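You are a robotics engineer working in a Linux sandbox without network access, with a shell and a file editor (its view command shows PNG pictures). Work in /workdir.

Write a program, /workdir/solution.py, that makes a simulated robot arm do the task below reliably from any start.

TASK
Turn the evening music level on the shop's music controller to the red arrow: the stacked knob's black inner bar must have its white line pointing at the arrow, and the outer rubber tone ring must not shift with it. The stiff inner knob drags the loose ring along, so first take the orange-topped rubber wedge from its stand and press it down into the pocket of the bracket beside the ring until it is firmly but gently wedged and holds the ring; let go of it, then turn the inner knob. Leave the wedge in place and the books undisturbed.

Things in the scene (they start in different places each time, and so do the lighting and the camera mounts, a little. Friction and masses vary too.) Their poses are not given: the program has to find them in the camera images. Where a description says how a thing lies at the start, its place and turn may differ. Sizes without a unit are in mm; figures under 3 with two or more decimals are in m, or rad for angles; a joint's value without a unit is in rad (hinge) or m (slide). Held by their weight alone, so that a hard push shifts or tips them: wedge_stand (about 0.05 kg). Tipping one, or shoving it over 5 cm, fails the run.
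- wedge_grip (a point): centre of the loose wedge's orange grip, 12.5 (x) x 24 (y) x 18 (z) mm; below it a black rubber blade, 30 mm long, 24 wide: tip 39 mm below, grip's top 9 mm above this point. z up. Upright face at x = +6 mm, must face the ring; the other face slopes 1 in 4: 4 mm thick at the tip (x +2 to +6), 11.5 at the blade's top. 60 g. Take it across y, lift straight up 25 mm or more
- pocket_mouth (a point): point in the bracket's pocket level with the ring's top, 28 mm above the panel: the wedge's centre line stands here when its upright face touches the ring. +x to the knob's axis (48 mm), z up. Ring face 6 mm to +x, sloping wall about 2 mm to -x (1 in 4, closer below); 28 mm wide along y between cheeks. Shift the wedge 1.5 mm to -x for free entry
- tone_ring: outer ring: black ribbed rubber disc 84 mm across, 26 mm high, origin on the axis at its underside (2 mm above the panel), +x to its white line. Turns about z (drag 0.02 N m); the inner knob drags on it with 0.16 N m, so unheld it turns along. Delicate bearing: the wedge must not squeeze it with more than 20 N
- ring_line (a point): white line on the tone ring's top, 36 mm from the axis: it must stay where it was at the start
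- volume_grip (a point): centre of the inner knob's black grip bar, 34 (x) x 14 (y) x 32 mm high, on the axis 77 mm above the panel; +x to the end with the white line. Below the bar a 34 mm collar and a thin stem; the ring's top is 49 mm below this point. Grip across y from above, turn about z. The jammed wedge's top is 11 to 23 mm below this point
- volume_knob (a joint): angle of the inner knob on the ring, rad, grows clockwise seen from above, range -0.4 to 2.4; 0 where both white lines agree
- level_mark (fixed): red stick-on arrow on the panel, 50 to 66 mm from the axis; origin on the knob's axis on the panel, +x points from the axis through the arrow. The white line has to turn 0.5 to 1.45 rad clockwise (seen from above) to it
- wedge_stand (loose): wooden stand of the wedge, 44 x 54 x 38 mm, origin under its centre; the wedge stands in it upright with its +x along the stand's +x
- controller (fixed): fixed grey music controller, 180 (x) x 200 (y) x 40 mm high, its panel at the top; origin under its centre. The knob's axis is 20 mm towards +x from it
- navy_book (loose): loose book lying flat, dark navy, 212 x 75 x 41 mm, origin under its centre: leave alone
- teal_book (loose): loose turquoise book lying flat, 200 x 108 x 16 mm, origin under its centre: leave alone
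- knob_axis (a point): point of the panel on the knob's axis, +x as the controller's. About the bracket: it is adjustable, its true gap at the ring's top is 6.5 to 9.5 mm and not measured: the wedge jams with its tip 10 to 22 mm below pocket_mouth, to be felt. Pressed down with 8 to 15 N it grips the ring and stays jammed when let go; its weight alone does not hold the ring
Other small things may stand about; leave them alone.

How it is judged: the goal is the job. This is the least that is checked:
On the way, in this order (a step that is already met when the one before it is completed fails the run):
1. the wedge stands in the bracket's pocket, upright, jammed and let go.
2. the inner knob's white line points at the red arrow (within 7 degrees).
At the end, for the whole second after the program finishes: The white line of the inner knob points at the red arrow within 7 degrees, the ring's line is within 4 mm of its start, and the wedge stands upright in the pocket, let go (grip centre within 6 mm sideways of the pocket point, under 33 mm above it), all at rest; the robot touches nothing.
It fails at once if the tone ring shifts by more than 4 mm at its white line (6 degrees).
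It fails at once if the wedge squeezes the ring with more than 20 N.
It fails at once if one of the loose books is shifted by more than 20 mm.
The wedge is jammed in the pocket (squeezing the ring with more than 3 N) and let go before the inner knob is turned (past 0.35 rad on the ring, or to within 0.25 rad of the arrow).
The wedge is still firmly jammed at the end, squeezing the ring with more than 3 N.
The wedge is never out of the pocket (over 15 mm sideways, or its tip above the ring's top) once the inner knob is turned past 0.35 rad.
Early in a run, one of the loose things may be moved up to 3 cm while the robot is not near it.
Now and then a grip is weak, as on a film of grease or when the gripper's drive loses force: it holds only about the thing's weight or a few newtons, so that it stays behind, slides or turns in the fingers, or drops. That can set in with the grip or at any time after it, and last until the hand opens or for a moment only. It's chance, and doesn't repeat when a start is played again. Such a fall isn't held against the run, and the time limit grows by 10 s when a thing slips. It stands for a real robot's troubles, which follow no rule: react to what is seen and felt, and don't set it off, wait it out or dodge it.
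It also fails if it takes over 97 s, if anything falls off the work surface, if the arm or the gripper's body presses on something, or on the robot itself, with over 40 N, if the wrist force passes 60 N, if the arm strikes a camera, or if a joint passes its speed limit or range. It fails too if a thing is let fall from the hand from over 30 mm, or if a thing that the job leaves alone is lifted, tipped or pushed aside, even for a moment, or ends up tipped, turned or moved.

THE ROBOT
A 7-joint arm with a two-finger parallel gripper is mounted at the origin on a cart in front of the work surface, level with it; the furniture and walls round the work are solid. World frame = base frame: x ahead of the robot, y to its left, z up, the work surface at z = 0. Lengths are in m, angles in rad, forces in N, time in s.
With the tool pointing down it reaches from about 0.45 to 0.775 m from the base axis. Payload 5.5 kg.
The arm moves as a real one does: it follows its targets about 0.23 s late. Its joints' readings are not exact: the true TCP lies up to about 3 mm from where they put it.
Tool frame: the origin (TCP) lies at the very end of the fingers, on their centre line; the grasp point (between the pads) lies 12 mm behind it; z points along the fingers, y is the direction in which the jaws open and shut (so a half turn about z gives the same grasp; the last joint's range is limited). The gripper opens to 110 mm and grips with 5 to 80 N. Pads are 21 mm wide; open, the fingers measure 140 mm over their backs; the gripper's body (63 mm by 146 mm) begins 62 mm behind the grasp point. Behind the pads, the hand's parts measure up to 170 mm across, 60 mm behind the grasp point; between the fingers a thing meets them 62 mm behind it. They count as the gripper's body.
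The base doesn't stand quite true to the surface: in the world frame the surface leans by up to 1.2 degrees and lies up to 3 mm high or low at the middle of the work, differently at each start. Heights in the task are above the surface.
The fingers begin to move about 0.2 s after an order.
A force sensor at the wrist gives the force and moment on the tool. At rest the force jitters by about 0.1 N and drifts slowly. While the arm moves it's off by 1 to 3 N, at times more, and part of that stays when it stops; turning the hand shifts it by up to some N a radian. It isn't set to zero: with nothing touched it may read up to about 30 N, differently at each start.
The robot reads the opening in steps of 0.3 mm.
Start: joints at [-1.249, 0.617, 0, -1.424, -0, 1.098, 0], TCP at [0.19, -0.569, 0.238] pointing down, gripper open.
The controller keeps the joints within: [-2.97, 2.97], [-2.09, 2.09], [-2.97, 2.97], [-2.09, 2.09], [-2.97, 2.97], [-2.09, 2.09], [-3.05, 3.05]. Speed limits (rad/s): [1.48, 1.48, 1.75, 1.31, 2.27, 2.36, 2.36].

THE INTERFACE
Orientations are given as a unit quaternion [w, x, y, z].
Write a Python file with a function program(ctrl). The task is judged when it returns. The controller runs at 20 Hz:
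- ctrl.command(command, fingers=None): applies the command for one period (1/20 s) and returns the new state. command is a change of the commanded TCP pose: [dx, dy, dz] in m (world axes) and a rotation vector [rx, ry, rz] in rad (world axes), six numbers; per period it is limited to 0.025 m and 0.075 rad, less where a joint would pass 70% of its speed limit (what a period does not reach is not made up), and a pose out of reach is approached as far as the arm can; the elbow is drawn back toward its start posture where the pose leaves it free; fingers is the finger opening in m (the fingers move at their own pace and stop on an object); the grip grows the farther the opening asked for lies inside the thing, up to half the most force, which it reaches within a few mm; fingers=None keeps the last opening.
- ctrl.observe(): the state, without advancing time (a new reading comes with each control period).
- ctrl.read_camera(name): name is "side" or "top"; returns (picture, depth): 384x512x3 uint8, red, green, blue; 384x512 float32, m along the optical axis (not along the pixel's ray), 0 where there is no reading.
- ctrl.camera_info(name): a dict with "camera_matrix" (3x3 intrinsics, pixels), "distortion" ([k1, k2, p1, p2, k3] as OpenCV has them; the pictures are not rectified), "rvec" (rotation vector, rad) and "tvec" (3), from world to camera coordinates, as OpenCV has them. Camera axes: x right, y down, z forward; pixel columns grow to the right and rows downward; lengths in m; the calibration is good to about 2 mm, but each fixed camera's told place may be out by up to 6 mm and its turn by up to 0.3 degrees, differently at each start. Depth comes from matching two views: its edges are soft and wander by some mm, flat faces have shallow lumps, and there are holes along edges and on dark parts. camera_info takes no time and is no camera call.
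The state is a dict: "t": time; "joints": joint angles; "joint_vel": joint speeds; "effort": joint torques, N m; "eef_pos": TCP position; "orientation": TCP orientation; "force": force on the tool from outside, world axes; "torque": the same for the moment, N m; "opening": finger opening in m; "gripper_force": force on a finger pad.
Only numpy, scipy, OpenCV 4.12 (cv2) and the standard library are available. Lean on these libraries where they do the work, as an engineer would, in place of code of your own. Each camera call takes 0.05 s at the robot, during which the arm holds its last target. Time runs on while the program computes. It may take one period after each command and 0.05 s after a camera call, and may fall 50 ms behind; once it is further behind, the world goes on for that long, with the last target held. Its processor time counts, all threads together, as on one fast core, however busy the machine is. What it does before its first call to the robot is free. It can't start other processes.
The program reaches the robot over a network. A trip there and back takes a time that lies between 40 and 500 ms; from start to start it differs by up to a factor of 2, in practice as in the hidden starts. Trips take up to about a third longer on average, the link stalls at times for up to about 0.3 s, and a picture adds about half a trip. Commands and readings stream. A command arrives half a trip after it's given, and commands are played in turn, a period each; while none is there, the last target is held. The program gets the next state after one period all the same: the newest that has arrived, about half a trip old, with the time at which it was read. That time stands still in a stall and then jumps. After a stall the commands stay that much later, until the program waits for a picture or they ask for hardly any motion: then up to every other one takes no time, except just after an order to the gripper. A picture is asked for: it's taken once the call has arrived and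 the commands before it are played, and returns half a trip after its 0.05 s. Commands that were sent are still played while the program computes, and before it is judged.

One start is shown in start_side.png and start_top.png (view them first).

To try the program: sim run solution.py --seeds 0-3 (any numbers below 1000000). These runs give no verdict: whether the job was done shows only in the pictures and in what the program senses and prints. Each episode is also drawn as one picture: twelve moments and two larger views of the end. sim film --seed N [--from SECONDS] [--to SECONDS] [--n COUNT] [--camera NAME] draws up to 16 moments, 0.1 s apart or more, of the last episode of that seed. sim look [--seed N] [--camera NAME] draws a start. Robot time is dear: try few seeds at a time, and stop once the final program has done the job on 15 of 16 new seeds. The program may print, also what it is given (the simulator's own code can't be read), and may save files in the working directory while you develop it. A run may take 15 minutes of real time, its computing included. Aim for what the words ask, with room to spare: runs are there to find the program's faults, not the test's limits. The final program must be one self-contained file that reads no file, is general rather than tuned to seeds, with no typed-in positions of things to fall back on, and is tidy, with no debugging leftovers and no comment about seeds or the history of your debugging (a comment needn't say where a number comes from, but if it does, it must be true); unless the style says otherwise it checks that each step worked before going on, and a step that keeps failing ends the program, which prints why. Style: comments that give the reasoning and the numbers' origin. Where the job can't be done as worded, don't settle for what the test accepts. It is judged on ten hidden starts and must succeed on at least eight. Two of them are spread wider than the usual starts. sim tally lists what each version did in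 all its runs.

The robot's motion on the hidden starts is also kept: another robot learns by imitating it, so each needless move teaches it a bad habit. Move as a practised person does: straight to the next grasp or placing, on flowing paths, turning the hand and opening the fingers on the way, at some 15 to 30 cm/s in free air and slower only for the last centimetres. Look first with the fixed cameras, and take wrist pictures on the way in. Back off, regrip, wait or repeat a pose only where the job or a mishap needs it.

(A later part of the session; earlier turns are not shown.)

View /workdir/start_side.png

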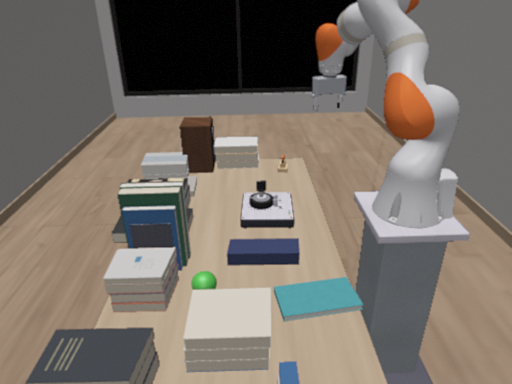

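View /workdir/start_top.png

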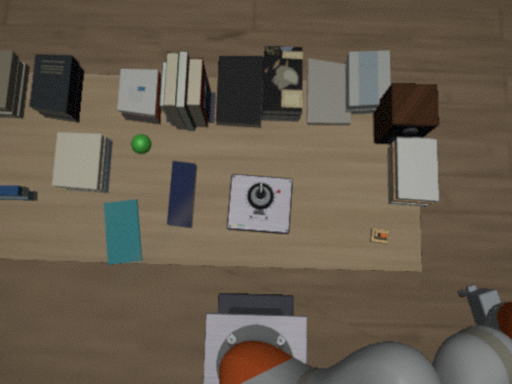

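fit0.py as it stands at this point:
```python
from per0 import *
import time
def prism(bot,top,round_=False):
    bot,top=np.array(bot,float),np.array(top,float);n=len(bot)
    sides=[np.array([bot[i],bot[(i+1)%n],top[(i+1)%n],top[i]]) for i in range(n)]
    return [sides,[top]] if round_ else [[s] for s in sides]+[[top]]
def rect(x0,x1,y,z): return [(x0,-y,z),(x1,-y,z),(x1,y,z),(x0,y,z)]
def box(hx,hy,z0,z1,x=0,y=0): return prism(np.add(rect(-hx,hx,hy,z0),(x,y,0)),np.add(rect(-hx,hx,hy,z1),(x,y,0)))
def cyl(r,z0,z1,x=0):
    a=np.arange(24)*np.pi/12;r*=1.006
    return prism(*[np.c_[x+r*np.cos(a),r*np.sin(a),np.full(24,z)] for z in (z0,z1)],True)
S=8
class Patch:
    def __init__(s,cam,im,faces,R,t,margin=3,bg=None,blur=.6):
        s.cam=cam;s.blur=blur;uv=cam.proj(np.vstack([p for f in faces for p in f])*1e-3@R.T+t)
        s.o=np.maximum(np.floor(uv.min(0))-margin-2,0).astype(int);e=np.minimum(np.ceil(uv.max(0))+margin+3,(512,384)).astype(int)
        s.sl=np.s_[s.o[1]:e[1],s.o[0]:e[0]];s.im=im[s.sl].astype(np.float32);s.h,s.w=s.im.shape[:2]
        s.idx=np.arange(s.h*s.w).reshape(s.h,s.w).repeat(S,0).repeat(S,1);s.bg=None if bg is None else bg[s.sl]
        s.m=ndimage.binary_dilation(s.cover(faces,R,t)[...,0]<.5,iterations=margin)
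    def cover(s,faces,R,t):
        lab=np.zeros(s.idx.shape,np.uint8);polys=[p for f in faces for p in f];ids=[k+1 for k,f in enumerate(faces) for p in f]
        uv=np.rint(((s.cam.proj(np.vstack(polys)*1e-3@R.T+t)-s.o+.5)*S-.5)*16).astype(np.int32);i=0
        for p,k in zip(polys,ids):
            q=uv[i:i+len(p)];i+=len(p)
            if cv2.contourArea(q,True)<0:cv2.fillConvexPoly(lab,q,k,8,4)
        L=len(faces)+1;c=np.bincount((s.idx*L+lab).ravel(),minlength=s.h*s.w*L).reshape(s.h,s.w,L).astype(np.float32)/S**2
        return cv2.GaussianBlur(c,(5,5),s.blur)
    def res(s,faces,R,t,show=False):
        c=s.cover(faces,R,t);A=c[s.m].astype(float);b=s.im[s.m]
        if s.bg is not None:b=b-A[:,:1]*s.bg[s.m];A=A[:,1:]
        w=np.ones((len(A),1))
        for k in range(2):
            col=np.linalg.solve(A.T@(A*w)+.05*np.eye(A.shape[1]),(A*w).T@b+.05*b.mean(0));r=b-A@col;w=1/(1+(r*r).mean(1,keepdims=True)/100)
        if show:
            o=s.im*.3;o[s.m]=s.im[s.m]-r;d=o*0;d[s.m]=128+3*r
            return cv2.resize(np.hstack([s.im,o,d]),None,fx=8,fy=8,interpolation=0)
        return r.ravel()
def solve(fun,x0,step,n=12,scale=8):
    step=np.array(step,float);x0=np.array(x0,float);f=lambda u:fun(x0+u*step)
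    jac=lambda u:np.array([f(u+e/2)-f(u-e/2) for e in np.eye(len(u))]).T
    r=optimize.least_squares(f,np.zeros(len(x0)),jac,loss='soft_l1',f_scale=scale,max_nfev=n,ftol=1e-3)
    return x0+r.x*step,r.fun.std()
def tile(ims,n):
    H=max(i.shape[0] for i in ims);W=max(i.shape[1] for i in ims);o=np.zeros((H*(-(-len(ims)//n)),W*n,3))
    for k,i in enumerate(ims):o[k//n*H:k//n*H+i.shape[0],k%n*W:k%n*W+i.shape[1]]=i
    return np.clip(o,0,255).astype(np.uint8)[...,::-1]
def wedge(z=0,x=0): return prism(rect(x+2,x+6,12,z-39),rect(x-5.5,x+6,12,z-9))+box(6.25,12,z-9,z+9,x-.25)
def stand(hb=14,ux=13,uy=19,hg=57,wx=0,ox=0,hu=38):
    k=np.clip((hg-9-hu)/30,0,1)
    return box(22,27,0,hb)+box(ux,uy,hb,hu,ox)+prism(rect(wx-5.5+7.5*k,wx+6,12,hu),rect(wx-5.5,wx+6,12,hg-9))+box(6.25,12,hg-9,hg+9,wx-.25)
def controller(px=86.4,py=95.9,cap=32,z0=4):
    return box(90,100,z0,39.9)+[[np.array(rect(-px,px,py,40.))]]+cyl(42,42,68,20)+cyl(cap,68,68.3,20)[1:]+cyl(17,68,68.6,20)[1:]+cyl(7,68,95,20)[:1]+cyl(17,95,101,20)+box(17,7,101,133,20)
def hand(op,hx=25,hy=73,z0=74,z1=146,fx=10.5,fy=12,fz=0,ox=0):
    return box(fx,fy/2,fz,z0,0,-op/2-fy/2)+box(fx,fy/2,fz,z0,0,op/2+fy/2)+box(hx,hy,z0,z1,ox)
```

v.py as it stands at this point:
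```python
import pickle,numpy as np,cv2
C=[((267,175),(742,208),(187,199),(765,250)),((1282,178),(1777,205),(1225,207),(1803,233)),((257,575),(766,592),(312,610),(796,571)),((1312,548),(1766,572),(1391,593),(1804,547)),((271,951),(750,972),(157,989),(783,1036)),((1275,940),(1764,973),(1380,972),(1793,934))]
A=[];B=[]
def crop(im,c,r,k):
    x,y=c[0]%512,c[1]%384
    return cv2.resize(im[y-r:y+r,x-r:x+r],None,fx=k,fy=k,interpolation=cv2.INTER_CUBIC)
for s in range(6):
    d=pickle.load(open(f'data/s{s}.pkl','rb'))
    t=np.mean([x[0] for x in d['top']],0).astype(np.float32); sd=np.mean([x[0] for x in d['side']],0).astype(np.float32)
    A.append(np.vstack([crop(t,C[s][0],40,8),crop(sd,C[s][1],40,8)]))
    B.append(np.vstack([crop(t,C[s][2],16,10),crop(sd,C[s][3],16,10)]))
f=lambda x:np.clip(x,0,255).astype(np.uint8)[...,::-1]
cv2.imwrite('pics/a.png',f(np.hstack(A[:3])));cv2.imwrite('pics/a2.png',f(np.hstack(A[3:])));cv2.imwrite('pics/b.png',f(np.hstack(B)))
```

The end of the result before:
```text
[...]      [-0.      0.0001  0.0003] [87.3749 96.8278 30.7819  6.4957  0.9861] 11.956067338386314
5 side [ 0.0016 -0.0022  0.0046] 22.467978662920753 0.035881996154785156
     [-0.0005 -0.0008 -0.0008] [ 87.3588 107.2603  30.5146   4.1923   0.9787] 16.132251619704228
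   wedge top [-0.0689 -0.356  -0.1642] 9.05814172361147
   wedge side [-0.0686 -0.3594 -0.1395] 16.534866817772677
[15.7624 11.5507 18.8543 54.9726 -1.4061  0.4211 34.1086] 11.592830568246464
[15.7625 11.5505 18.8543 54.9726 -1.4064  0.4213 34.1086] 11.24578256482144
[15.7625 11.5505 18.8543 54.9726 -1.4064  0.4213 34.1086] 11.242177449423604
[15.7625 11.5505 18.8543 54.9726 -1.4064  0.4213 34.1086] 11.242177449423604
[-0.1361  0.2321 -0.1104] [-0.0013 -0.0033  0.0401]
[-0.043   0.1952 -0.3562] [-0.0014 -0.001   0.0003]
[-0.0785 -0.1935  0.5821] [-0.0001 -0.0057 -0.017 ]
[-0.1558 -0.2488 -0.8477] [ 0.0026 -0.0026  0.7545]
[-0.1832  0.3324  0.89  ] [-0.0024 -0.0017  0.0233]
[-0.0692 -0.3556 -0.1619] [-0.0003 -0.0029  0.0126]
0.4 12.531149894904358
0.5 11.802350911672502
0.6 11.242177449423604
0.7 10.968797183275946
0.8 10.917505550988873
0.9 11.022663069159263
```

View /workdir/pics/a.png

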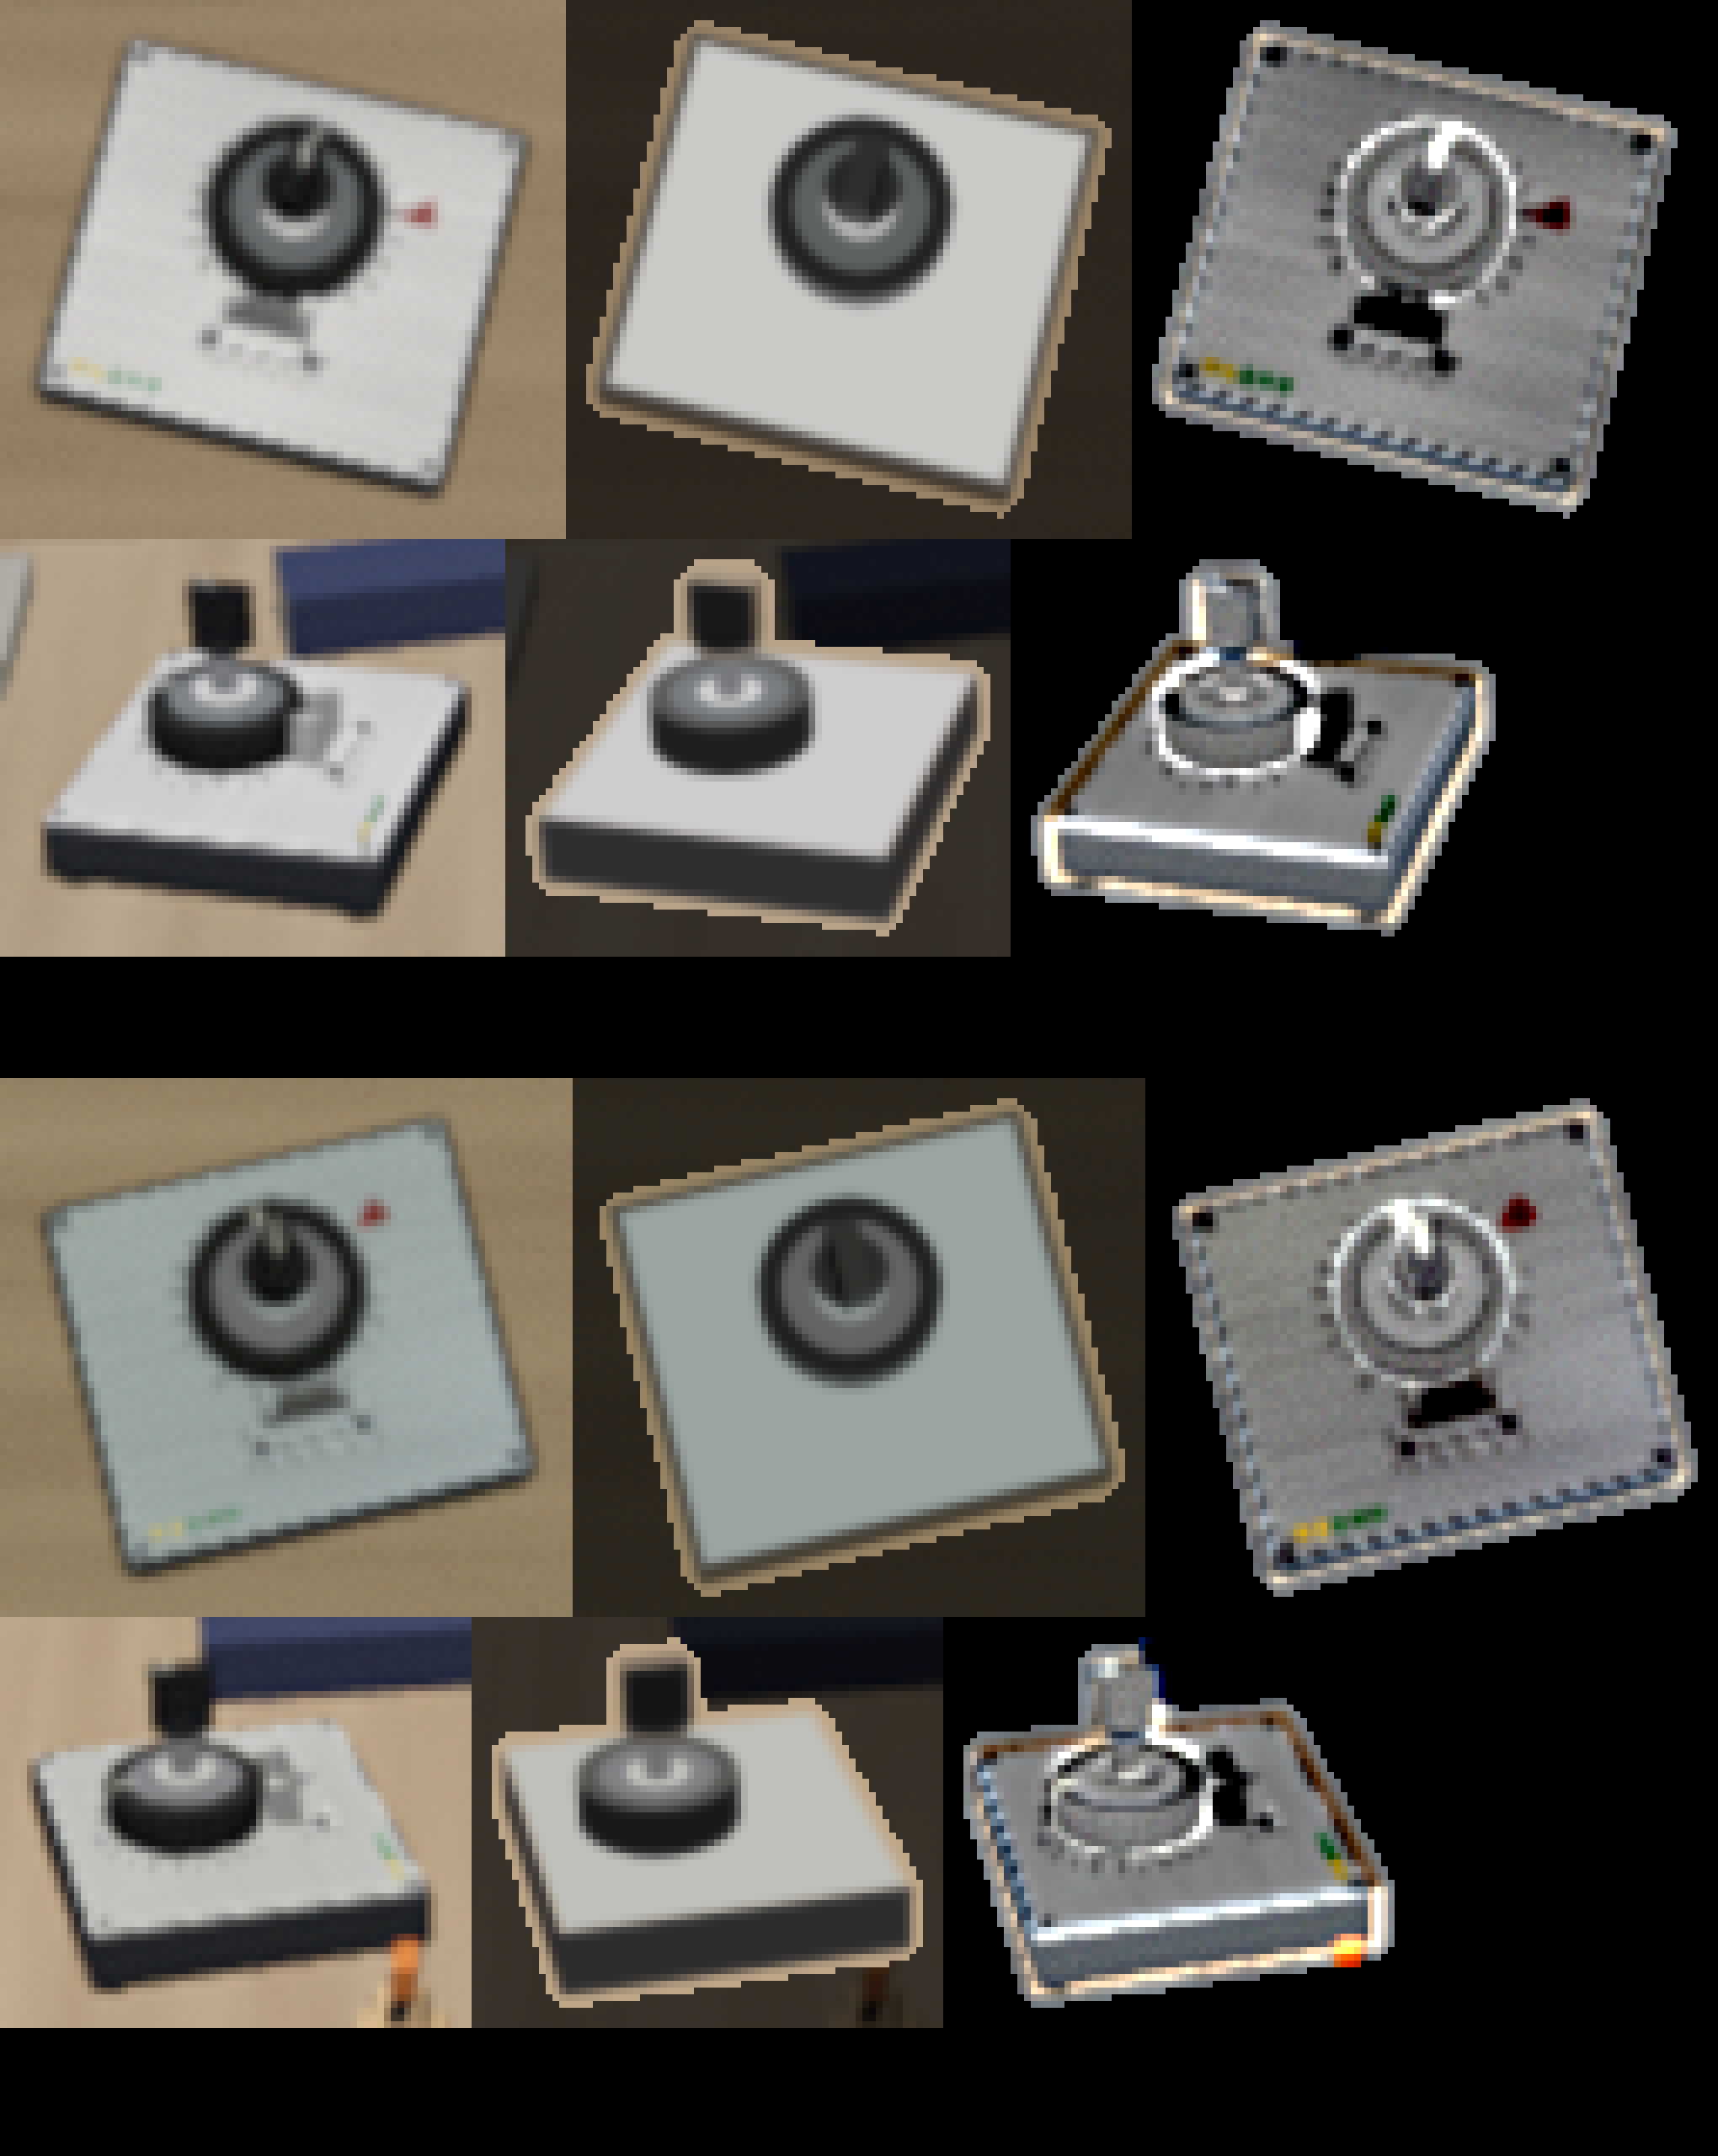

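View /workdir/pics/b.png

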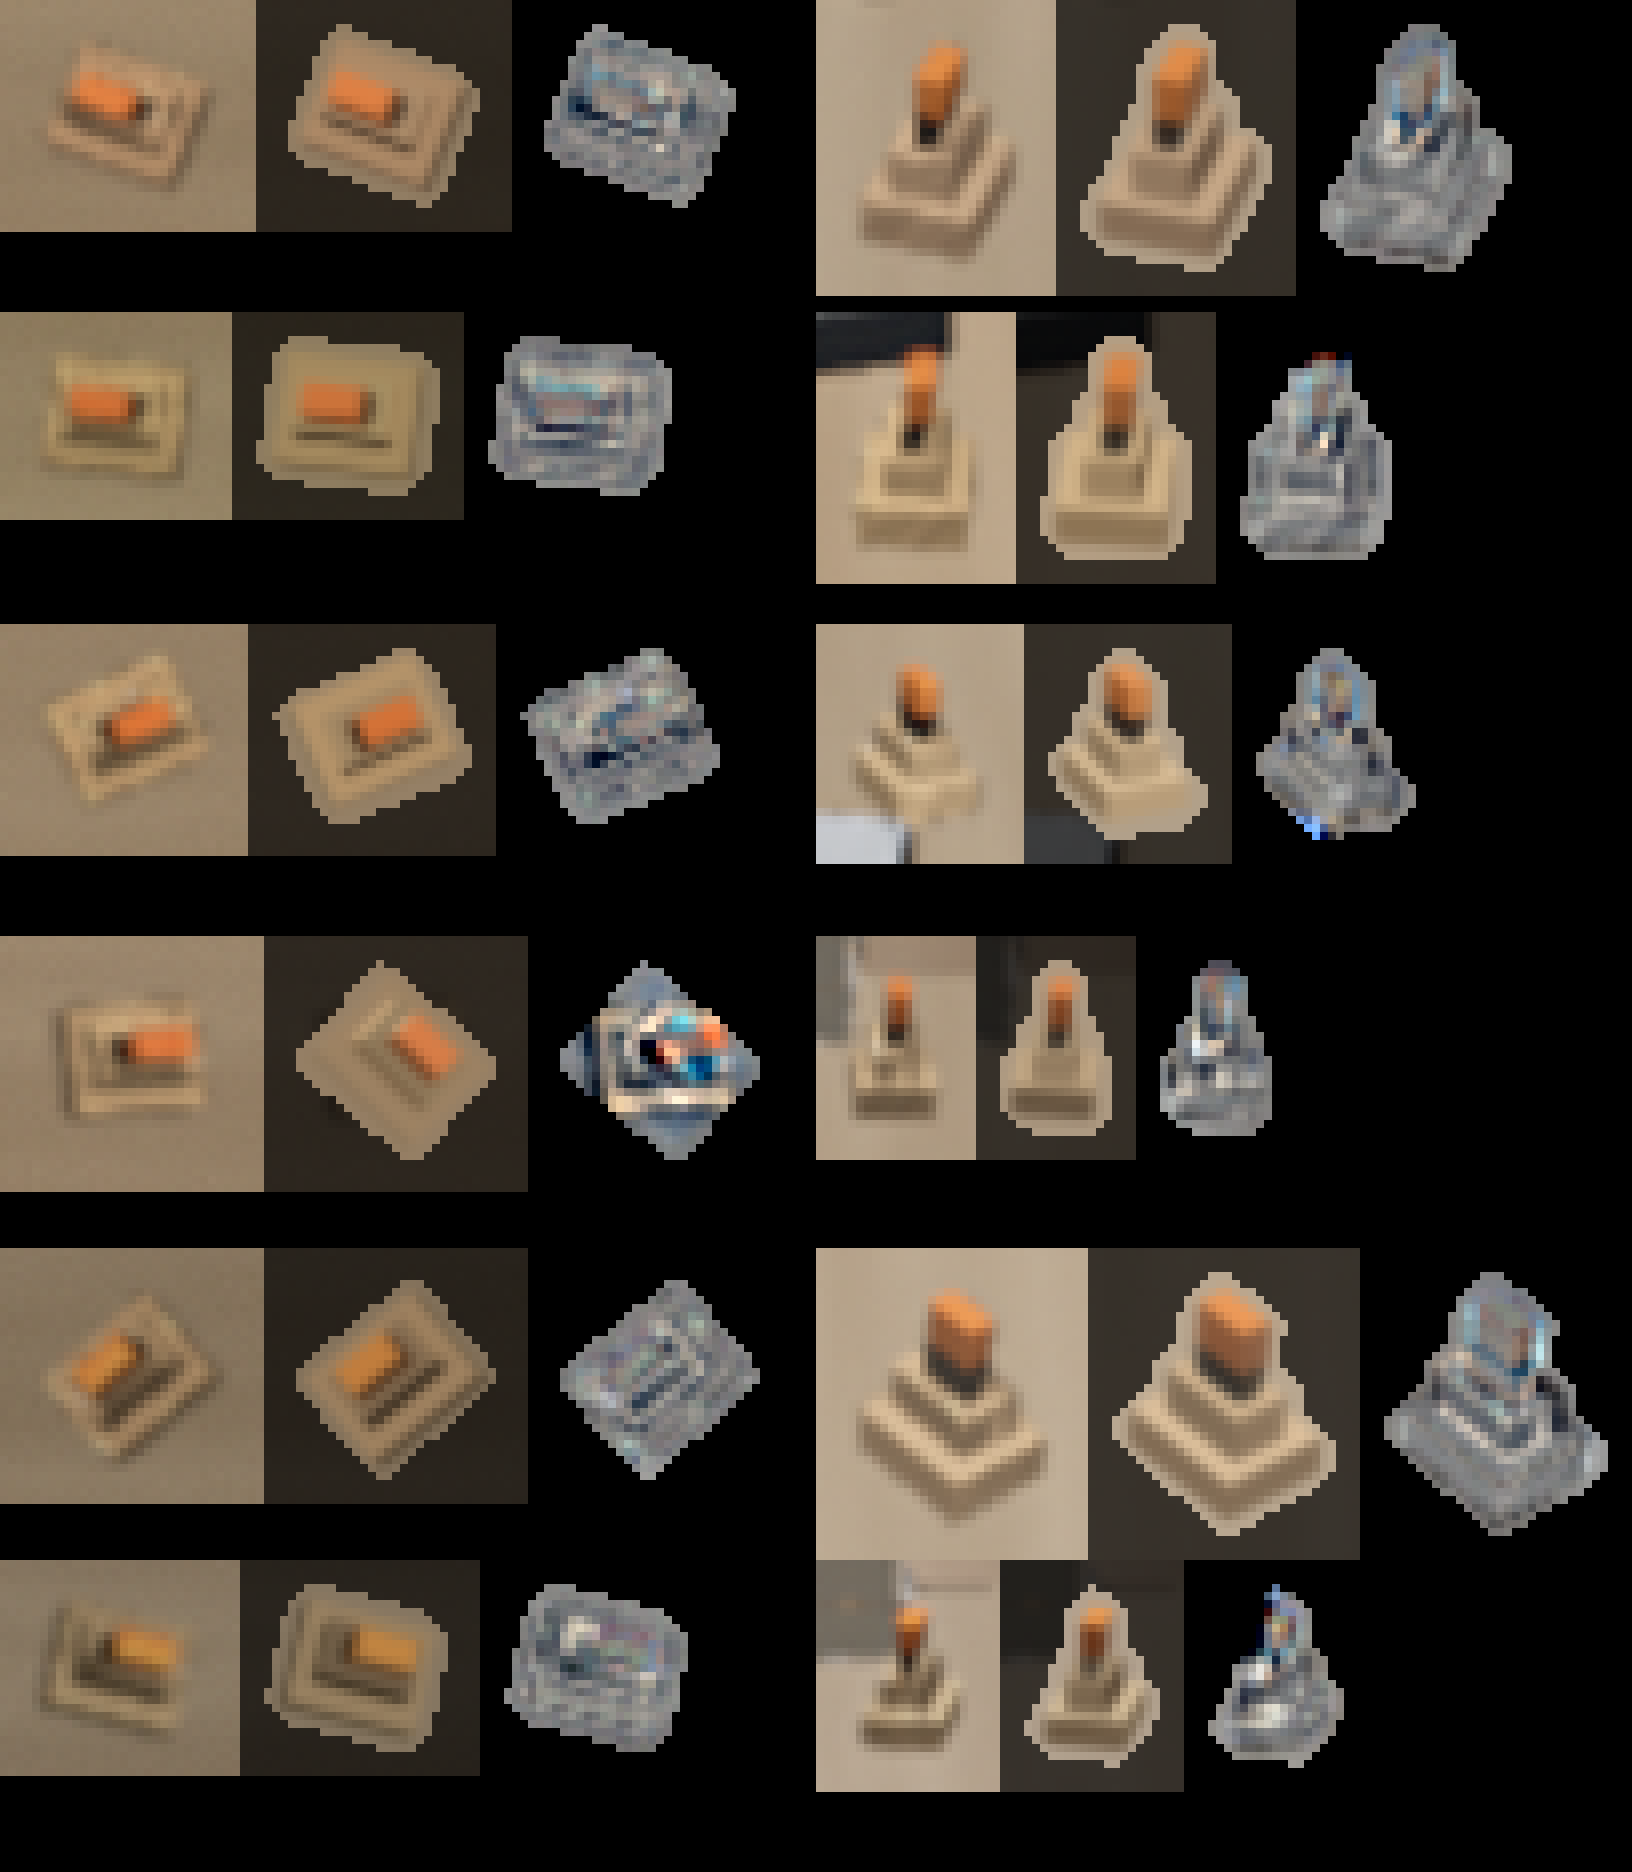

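```bash
cd /workdir; python3 - <<'E'
s=open('fit0.py').read()
s=s.replace("blur=.6)","blur=.75,gam=2.2)").replace("s.cam=cam;","s.cam=cam;s.gam=gam;")
a=s.index("    def res(");b=s.index("def solve")
s=s[:a]+'''    def res(s,faces,R,t,show=False):
        c=s.cover(faces,R,t);A=c[s.m].astype(float);I=s.im[s.m];g=s.gam;b=(I/255)**g;k0=0
        if s.bg is not None:k0=A[:,:1]*(s.bg[s.m]/255)**g;A=A[:,1:]
        w0=1/((I.mean(1,keepdims=True)+30)/255)**(2*g-2);w=w0
        for k in range(2):
            col=np.linalg.solve(A.T@(A*w)+.05*np.eye(A.shape[1]),(A*w).T@(b-k0)+.05*b.mean(0));r=I-255*np.maximum(A@np.clip(col,0,1)+k0,1e-5)**(1/g);w=w0/(1+(r*r).mean(1,keepdims=True)/100)
        if show:
            o=s.im*.3;o[s.m]=s.im[s.m]-r;d=o*0;d[s.m]=128+3*r
            return cv2.resize(np.hstack([s.im,o,d]),None,fx=8,fy=8,interpolation=0)
        return r.ravel()
'''+s[b:]
a=s.index("def controller");b=s.index("def hand")
s=s[:a]+'''def controller(px=88,py=98,cap=31,z0=4,rr=42,wx0=-39,wx1=-30,wy=18,wz=68,cx=-21,cz=66,bx=90,by=100,col=17,ck=4):
    return box(bx,by,z0,39.9)+[[np.array(rect(-px,px,py,40.))]]+box((cx-wx1)/2,ck/2,40,cz,(cx+wx1)/2,-wy+ck/2)+cyl(rr,42,68,20)+cyl(cap,68,68.3,20)[1:]+cyl(col,68,68.6,20)[1:]+box((wx1-wx0)/2,wy,40,wz,(wx0+wx1)/2)+box((cx-wx1)/2,ck/2,40,cz,(cx+wx1)/2,wy-ck/2)+cyl(7,68,95,20)[:1]+cyl(17,95,101,20)+box(17,7,101,133,20)
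'''+s[b:]
open('fit0.py','w').write(s)
E
cat > f2.py <<'E'
from fit0 import *
O={}
for s in range(6):
    cam,im,z,zs=load(s,'top');co,p,e,P=fit(cam,im,z)
    for n in('top','side'):
        cam,im,z,zs=load(s,n);co,h=plane(cam.cloud(z));x=p[:3]
        for it in range(3):
            pa=Patch(cam,im,controller(),*frame(co,*x),margin=2);x,e=solve(lambda x:pa.res(controller(),*frame(co,*x)),x,[.001,.001,.01])
        O[s,n]=[pa,co,x,p]
allr=lambda g:np.concatenate([pa.res(controller(*g),*frame(co,*x)) for pa,co,x,p in O.values()])
for gam in(1,1.5,2.2,2.6):
  for b in(.6,.7,.8,.9):
    for o in O.values():o[0].gam=gam;o[0].blur=b
    print(gam,b,abs(allr([])).mean())
for o in O.values():o[0].gam=2.2;o[0].blur=.7
g=np.array(controller.__defaults__,float)
for it in range(3):
    g,e=solve(allr,g,[1]*len(g));print(g,e)
    for o in O.values():o[2]=solve(lambda x:o[0].res(controller(*g),*frame(o[1],*x)),o[2],[.001,.001,.01])[0]
for k,o in O.items():
    y,e=solve(lambda y:o[0].res(controller(*g),frame(o[1],*y[:3])[0]*y[3],frame(o[1],*y[:3])[1]),[*o[2],1],[.001,.001,.01,.01])
    print(k,o[2]-o[3][:3],y[:3]-o[2],y[3])
cv2.imwrite('pics/a.png',tile([pa.res(controller(*g),*frame(co,*x),True) for pa,co,x,p in list(O.values())[4:8]],1))
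E
OMP_NUM_THREADS=1 python3 f2.py
```

View /workdir/pics/a.png

```text
1 0.6 9.627002703468316
1 0.7 9.3525170216155
1 0.8 9.28744918714317
1 0.9 9.381039757013378
1.5 0.6 9.222240712356394
1.5 0.7 9.033955956832695
1.5 0.8 9.029169969147215
1.5 0.9 9.1611732359271
2.2 0.6 9.320486938483722
2.2 0.7 9.267802381880681
2.2 0.8 9.425612009725917
2.2 0.9 9.738572506734377
2.6 0.6 9.70315695453746
2.6 0.7 9.807545799659456
2.6 0.8 10.095254445005217
2.6 0.9 10.534507651514744
[ 85.2613  95.1169  29.5617   6.9118  41.8245 -38.6764 -27.8375  18.9847  65.1594 -23.3959  67.3048  89.7287 101.1295  15.4418   6.461 ] 12.036460654314276
[ 85.3187  95.4335  29.4257   6.7531  41.8319 -38.2434 -28.5498  18.9165  65.7019 -23.2691  67.0216  89.2018 100.4767  14.7175   5.3359] 11.290343339313242
[ 85.3548  95.4781  29.4187   6.9819  41.8462 -38.165  -28.6374  18.9067  65.7086 -23.2906  67.2712  89.0873 100.363   14.6721   5.4095] 11.23513312340143
(0, 'top') [0.0004 0.0002 0.0007] [-0.      0.      0.0001] 1.001734074256493
(0, 'side') [-0.0041  0.006   0.0043] [-0.0004  0.0006 -0.0002] 0.9886297516614461
(1, 'top') [ 0.0003  0.0002 -0.0001] [0. 0. 0.] 1.0
(1, 'side') [ 0.0035 -0.0095  0.0001] [0.0003 0.0004 0.001 ] 0.992495000448422
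(2, 'top') [ 0.0004  0.0001 -0.0006] [-0.      0.     -0.0002] 1.0006317388983295
(2, 'side') [ 0.0033  0.0008 -0.0026] [-0.      0.0004 -0.0024] 0.9940401008426544
(3, 'top') [0.0005 0.0001 0.0005] [-0. -0.  0.] 1.0001423639098397
(3, 'side') [-0.0003  0.0083 -0.0008] [ 0.      0.     -0.0002] 0.9989986874980893
(4, 'top') [0.0006 0.0001 0.0001] [-0.      0.     -0.0001] 1.000965268841962
(4, 'side') [ 0.0082 -0.0075  0.0033] [-0.0001  0.0002  0.0021] 0.9854612511358989
(5, 'top') [0.0007 0.0002 0.0006] [-0.0001  0.     -0.0004] 1.0005385913971903
(5, 'side') [0.0013 0.0014 0.0051] [0. 0. 0.] 1.0
```

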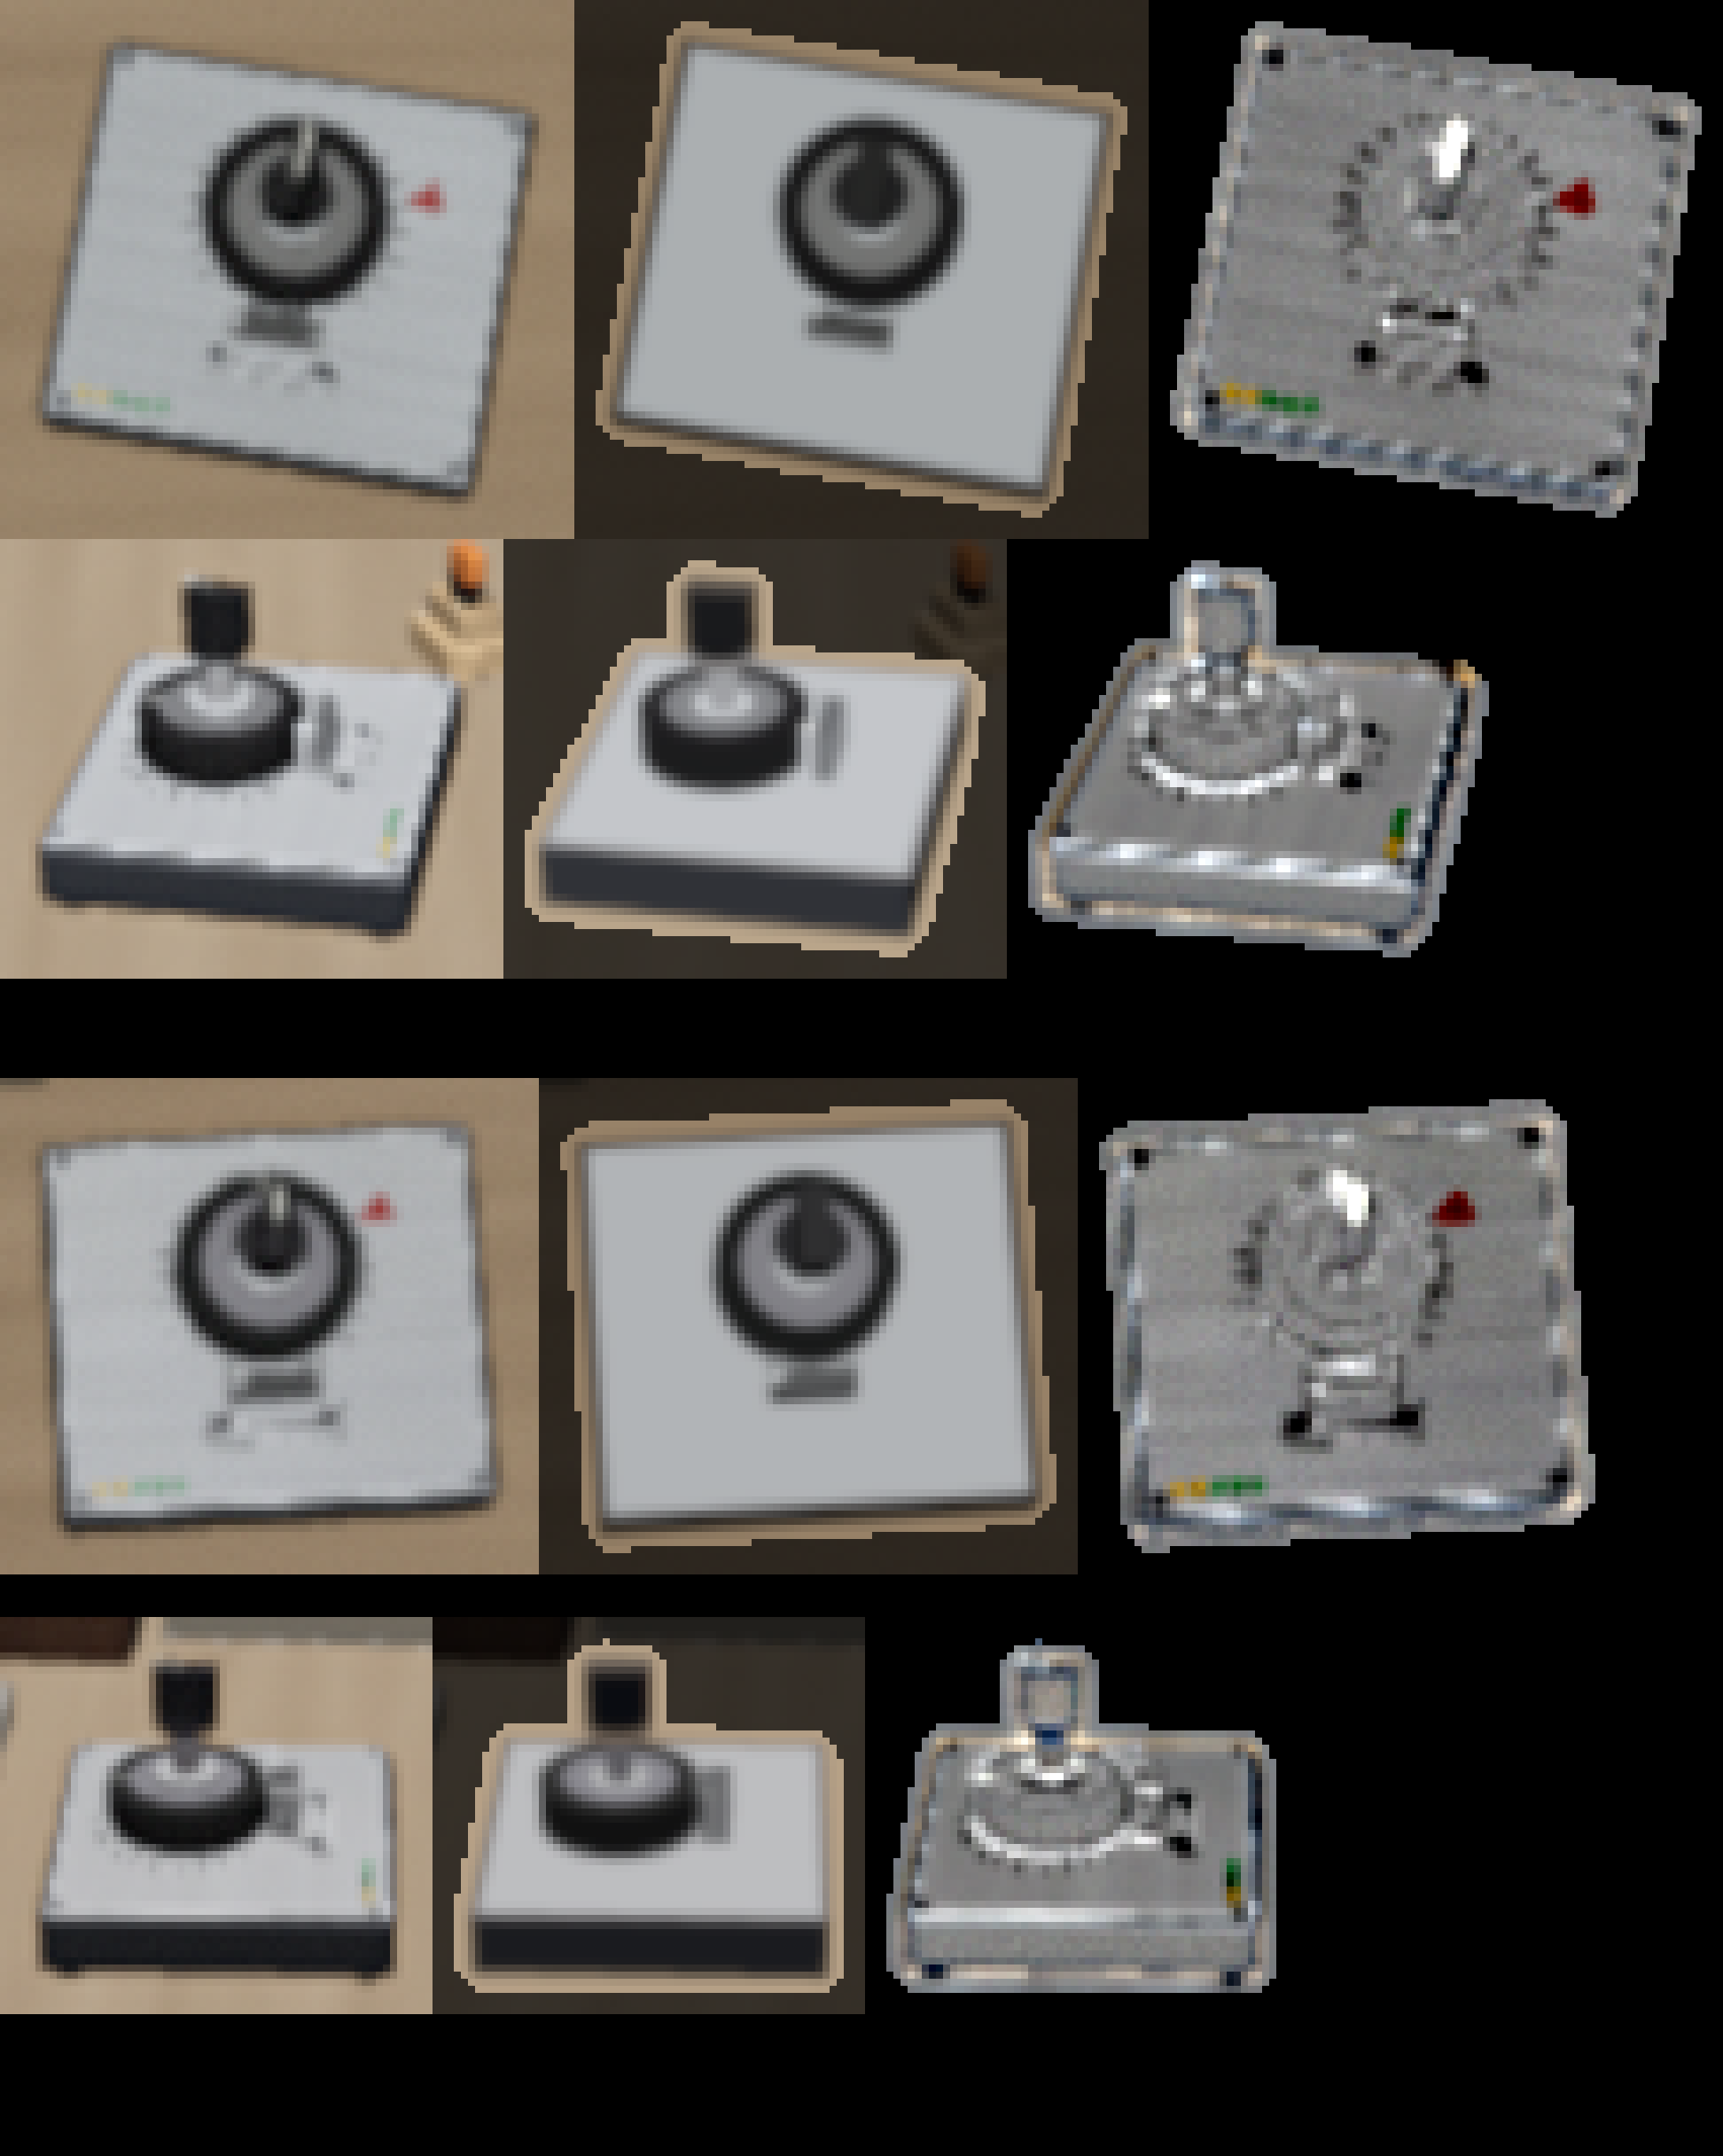

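```bash
cd /workdir; cat > f3.py <<'E'
from fit0 import *
d=pickle.load(open('data/e1_554.pkl','rb'));cam=Cam(d['info']['side']);bg=d['pics'][0][1]['side'][0].astype(np.float32)
def hand(op,hx=25,hy=73,z0=74,z1=146,fx=10.5,fy=12,fr=33,ox=0,bev=3):
    return box(fx,fy/2,0,z0,0,-op/2-fy/2)+box(fx,fy/2,0,z0,0,op/2+fy/2)+box(hx,hy,z0,z1-bev,ox)[:4]+box(hx,hy,z1-bev,z1,ox)+cyl(fr,z1,z1+8)[:1]
O=[]
for tag,p,s in d['pics'][1:]:
    R=Rot.from_quat(s['orientation'],scalar_first=True).as_matrix()@np.diag([-1,1,-1]);t=s['eef_pos'];op=s['opening']*1e3
    im,z=p['side'];P=cam.cloud(z);off=np.zeros(3)
    O.append([tag,R,t,op,im,P,off,None])
ray=lambda t:(t+[0,0,.11]-cam.c)/np.linalg.norm(t+[0,0,.11]-cam.c)
g=np.array(hand.__defaults__,float)
def dres(o,off,g,off0):
    tag,R,t,op,im,P=o[:6]
    m=np.zeros((384,512),np.uint8);q=np.array([[-15,73,86],[15,73,86],[15,73,134],[-15,73,134]])*1e-3
    cv2.fillConvexPoly(m,np.rint(cam.proj(q@R.T+t+off0)).astype(np.int32),1)
    r=((P[m>0]-t-off)@R)[:,1]*1e3-73;return r[abs(r-np.median(r))<12]
for it in range(5):
  for o in O:
    tag,R,t,op,im,P,off,_=o
    pa=Patch(cam,im,hand(op,*g),R,t+off,margin=2,bg=bg,gam=1.7,blur=.7)
    vtop=cam.proj(t+off+R@[0,.033,.152])[1]-pa.o[1];pa.m[:int(vtop)]=False
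    o[6],e=solve(lambda x:np.r_[pa.res(hand(op,*g),R,t+x),200*dres(o,x,g,off).mean()],off,[.001]*3);o[7]=pa
    if it==4:r=dres(o,o[6],g,o[6]);print(tag,t,o[6]*1e3,e,r.mean(),r.std(),len(r))
  if 0<it<4:
    g,e=solve(lambda g:np.concatenate([o[7].res(hand(o[3],*g),o[1],o[2]+o[6]) for o in O]),g,[1]*9);g[1]=73;print(g,e)
cv2.imwrite('pics/a.png',tile([o[7].res(hand(o[3],*g),o[1],o[2]+o[6],True) for o in O[:6]],2))
E
OMP_NUM_THREADS=1 python3 f3.py
```

View /workdir/pics/a.png

```text
[ 23.9321  73.      68.1    145.2801  10.9274  15.7811  30.8857   0.4031   5.3462] 14.310987526970122
[ 23.6579  73.      68.3925 145.1677  10.9344  17.4553  31.0928   0.5782   5.0586] 13.538603737516727
[ 23.6389  73.      68.5277 145.188   10.8181  17.5256  31.175    0.5813   4.7857] 13.435834583316982
w20 [ 0.4358 -0.1716  0.2   ] [ 7.3663 -4.6664  1.7463] 15.71042974810801 -0.12219785161042224 2.846968161576497 138
w10 [ 0.4358 -0.1716  0.1   ] [ 7.0279 -5.3819 -8.4584] 6.750062434602665 0.0027455637352753613 2.8106310078688717 126
w10r [ 0.4358 -0.1716  0.1   ] [ 7.8356 -4.2633 -8.0803] 17.03283095569554 -0.02179216495228232 2.540240593018028 100
w17l [ 0.4358 -0.1716  0.17  ] [ 3.7333 -3.3377  5.0405] 20.261362089690394 -0.17995590390365584 2.7797406130734257 128
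p17 [0.5264 0.0084 0.17  ] [ 6.4094 -2.4383 -6.1933] 7.165531688359165 -0.0016561467763137095 2.450195455784043 170
p11 [0.5264 0.0084 0.1162] [ 6.7904 -3.8314 -6.8064] 6.249391763795765 0.06252801029023528 2.153123508838613 152
touch [0.4975 0.0761 0.0409] [ 7.2926 -0.9887 -5.9123] 6.892197740836781 0.009559345578579685 2.1970158324850106 164
```

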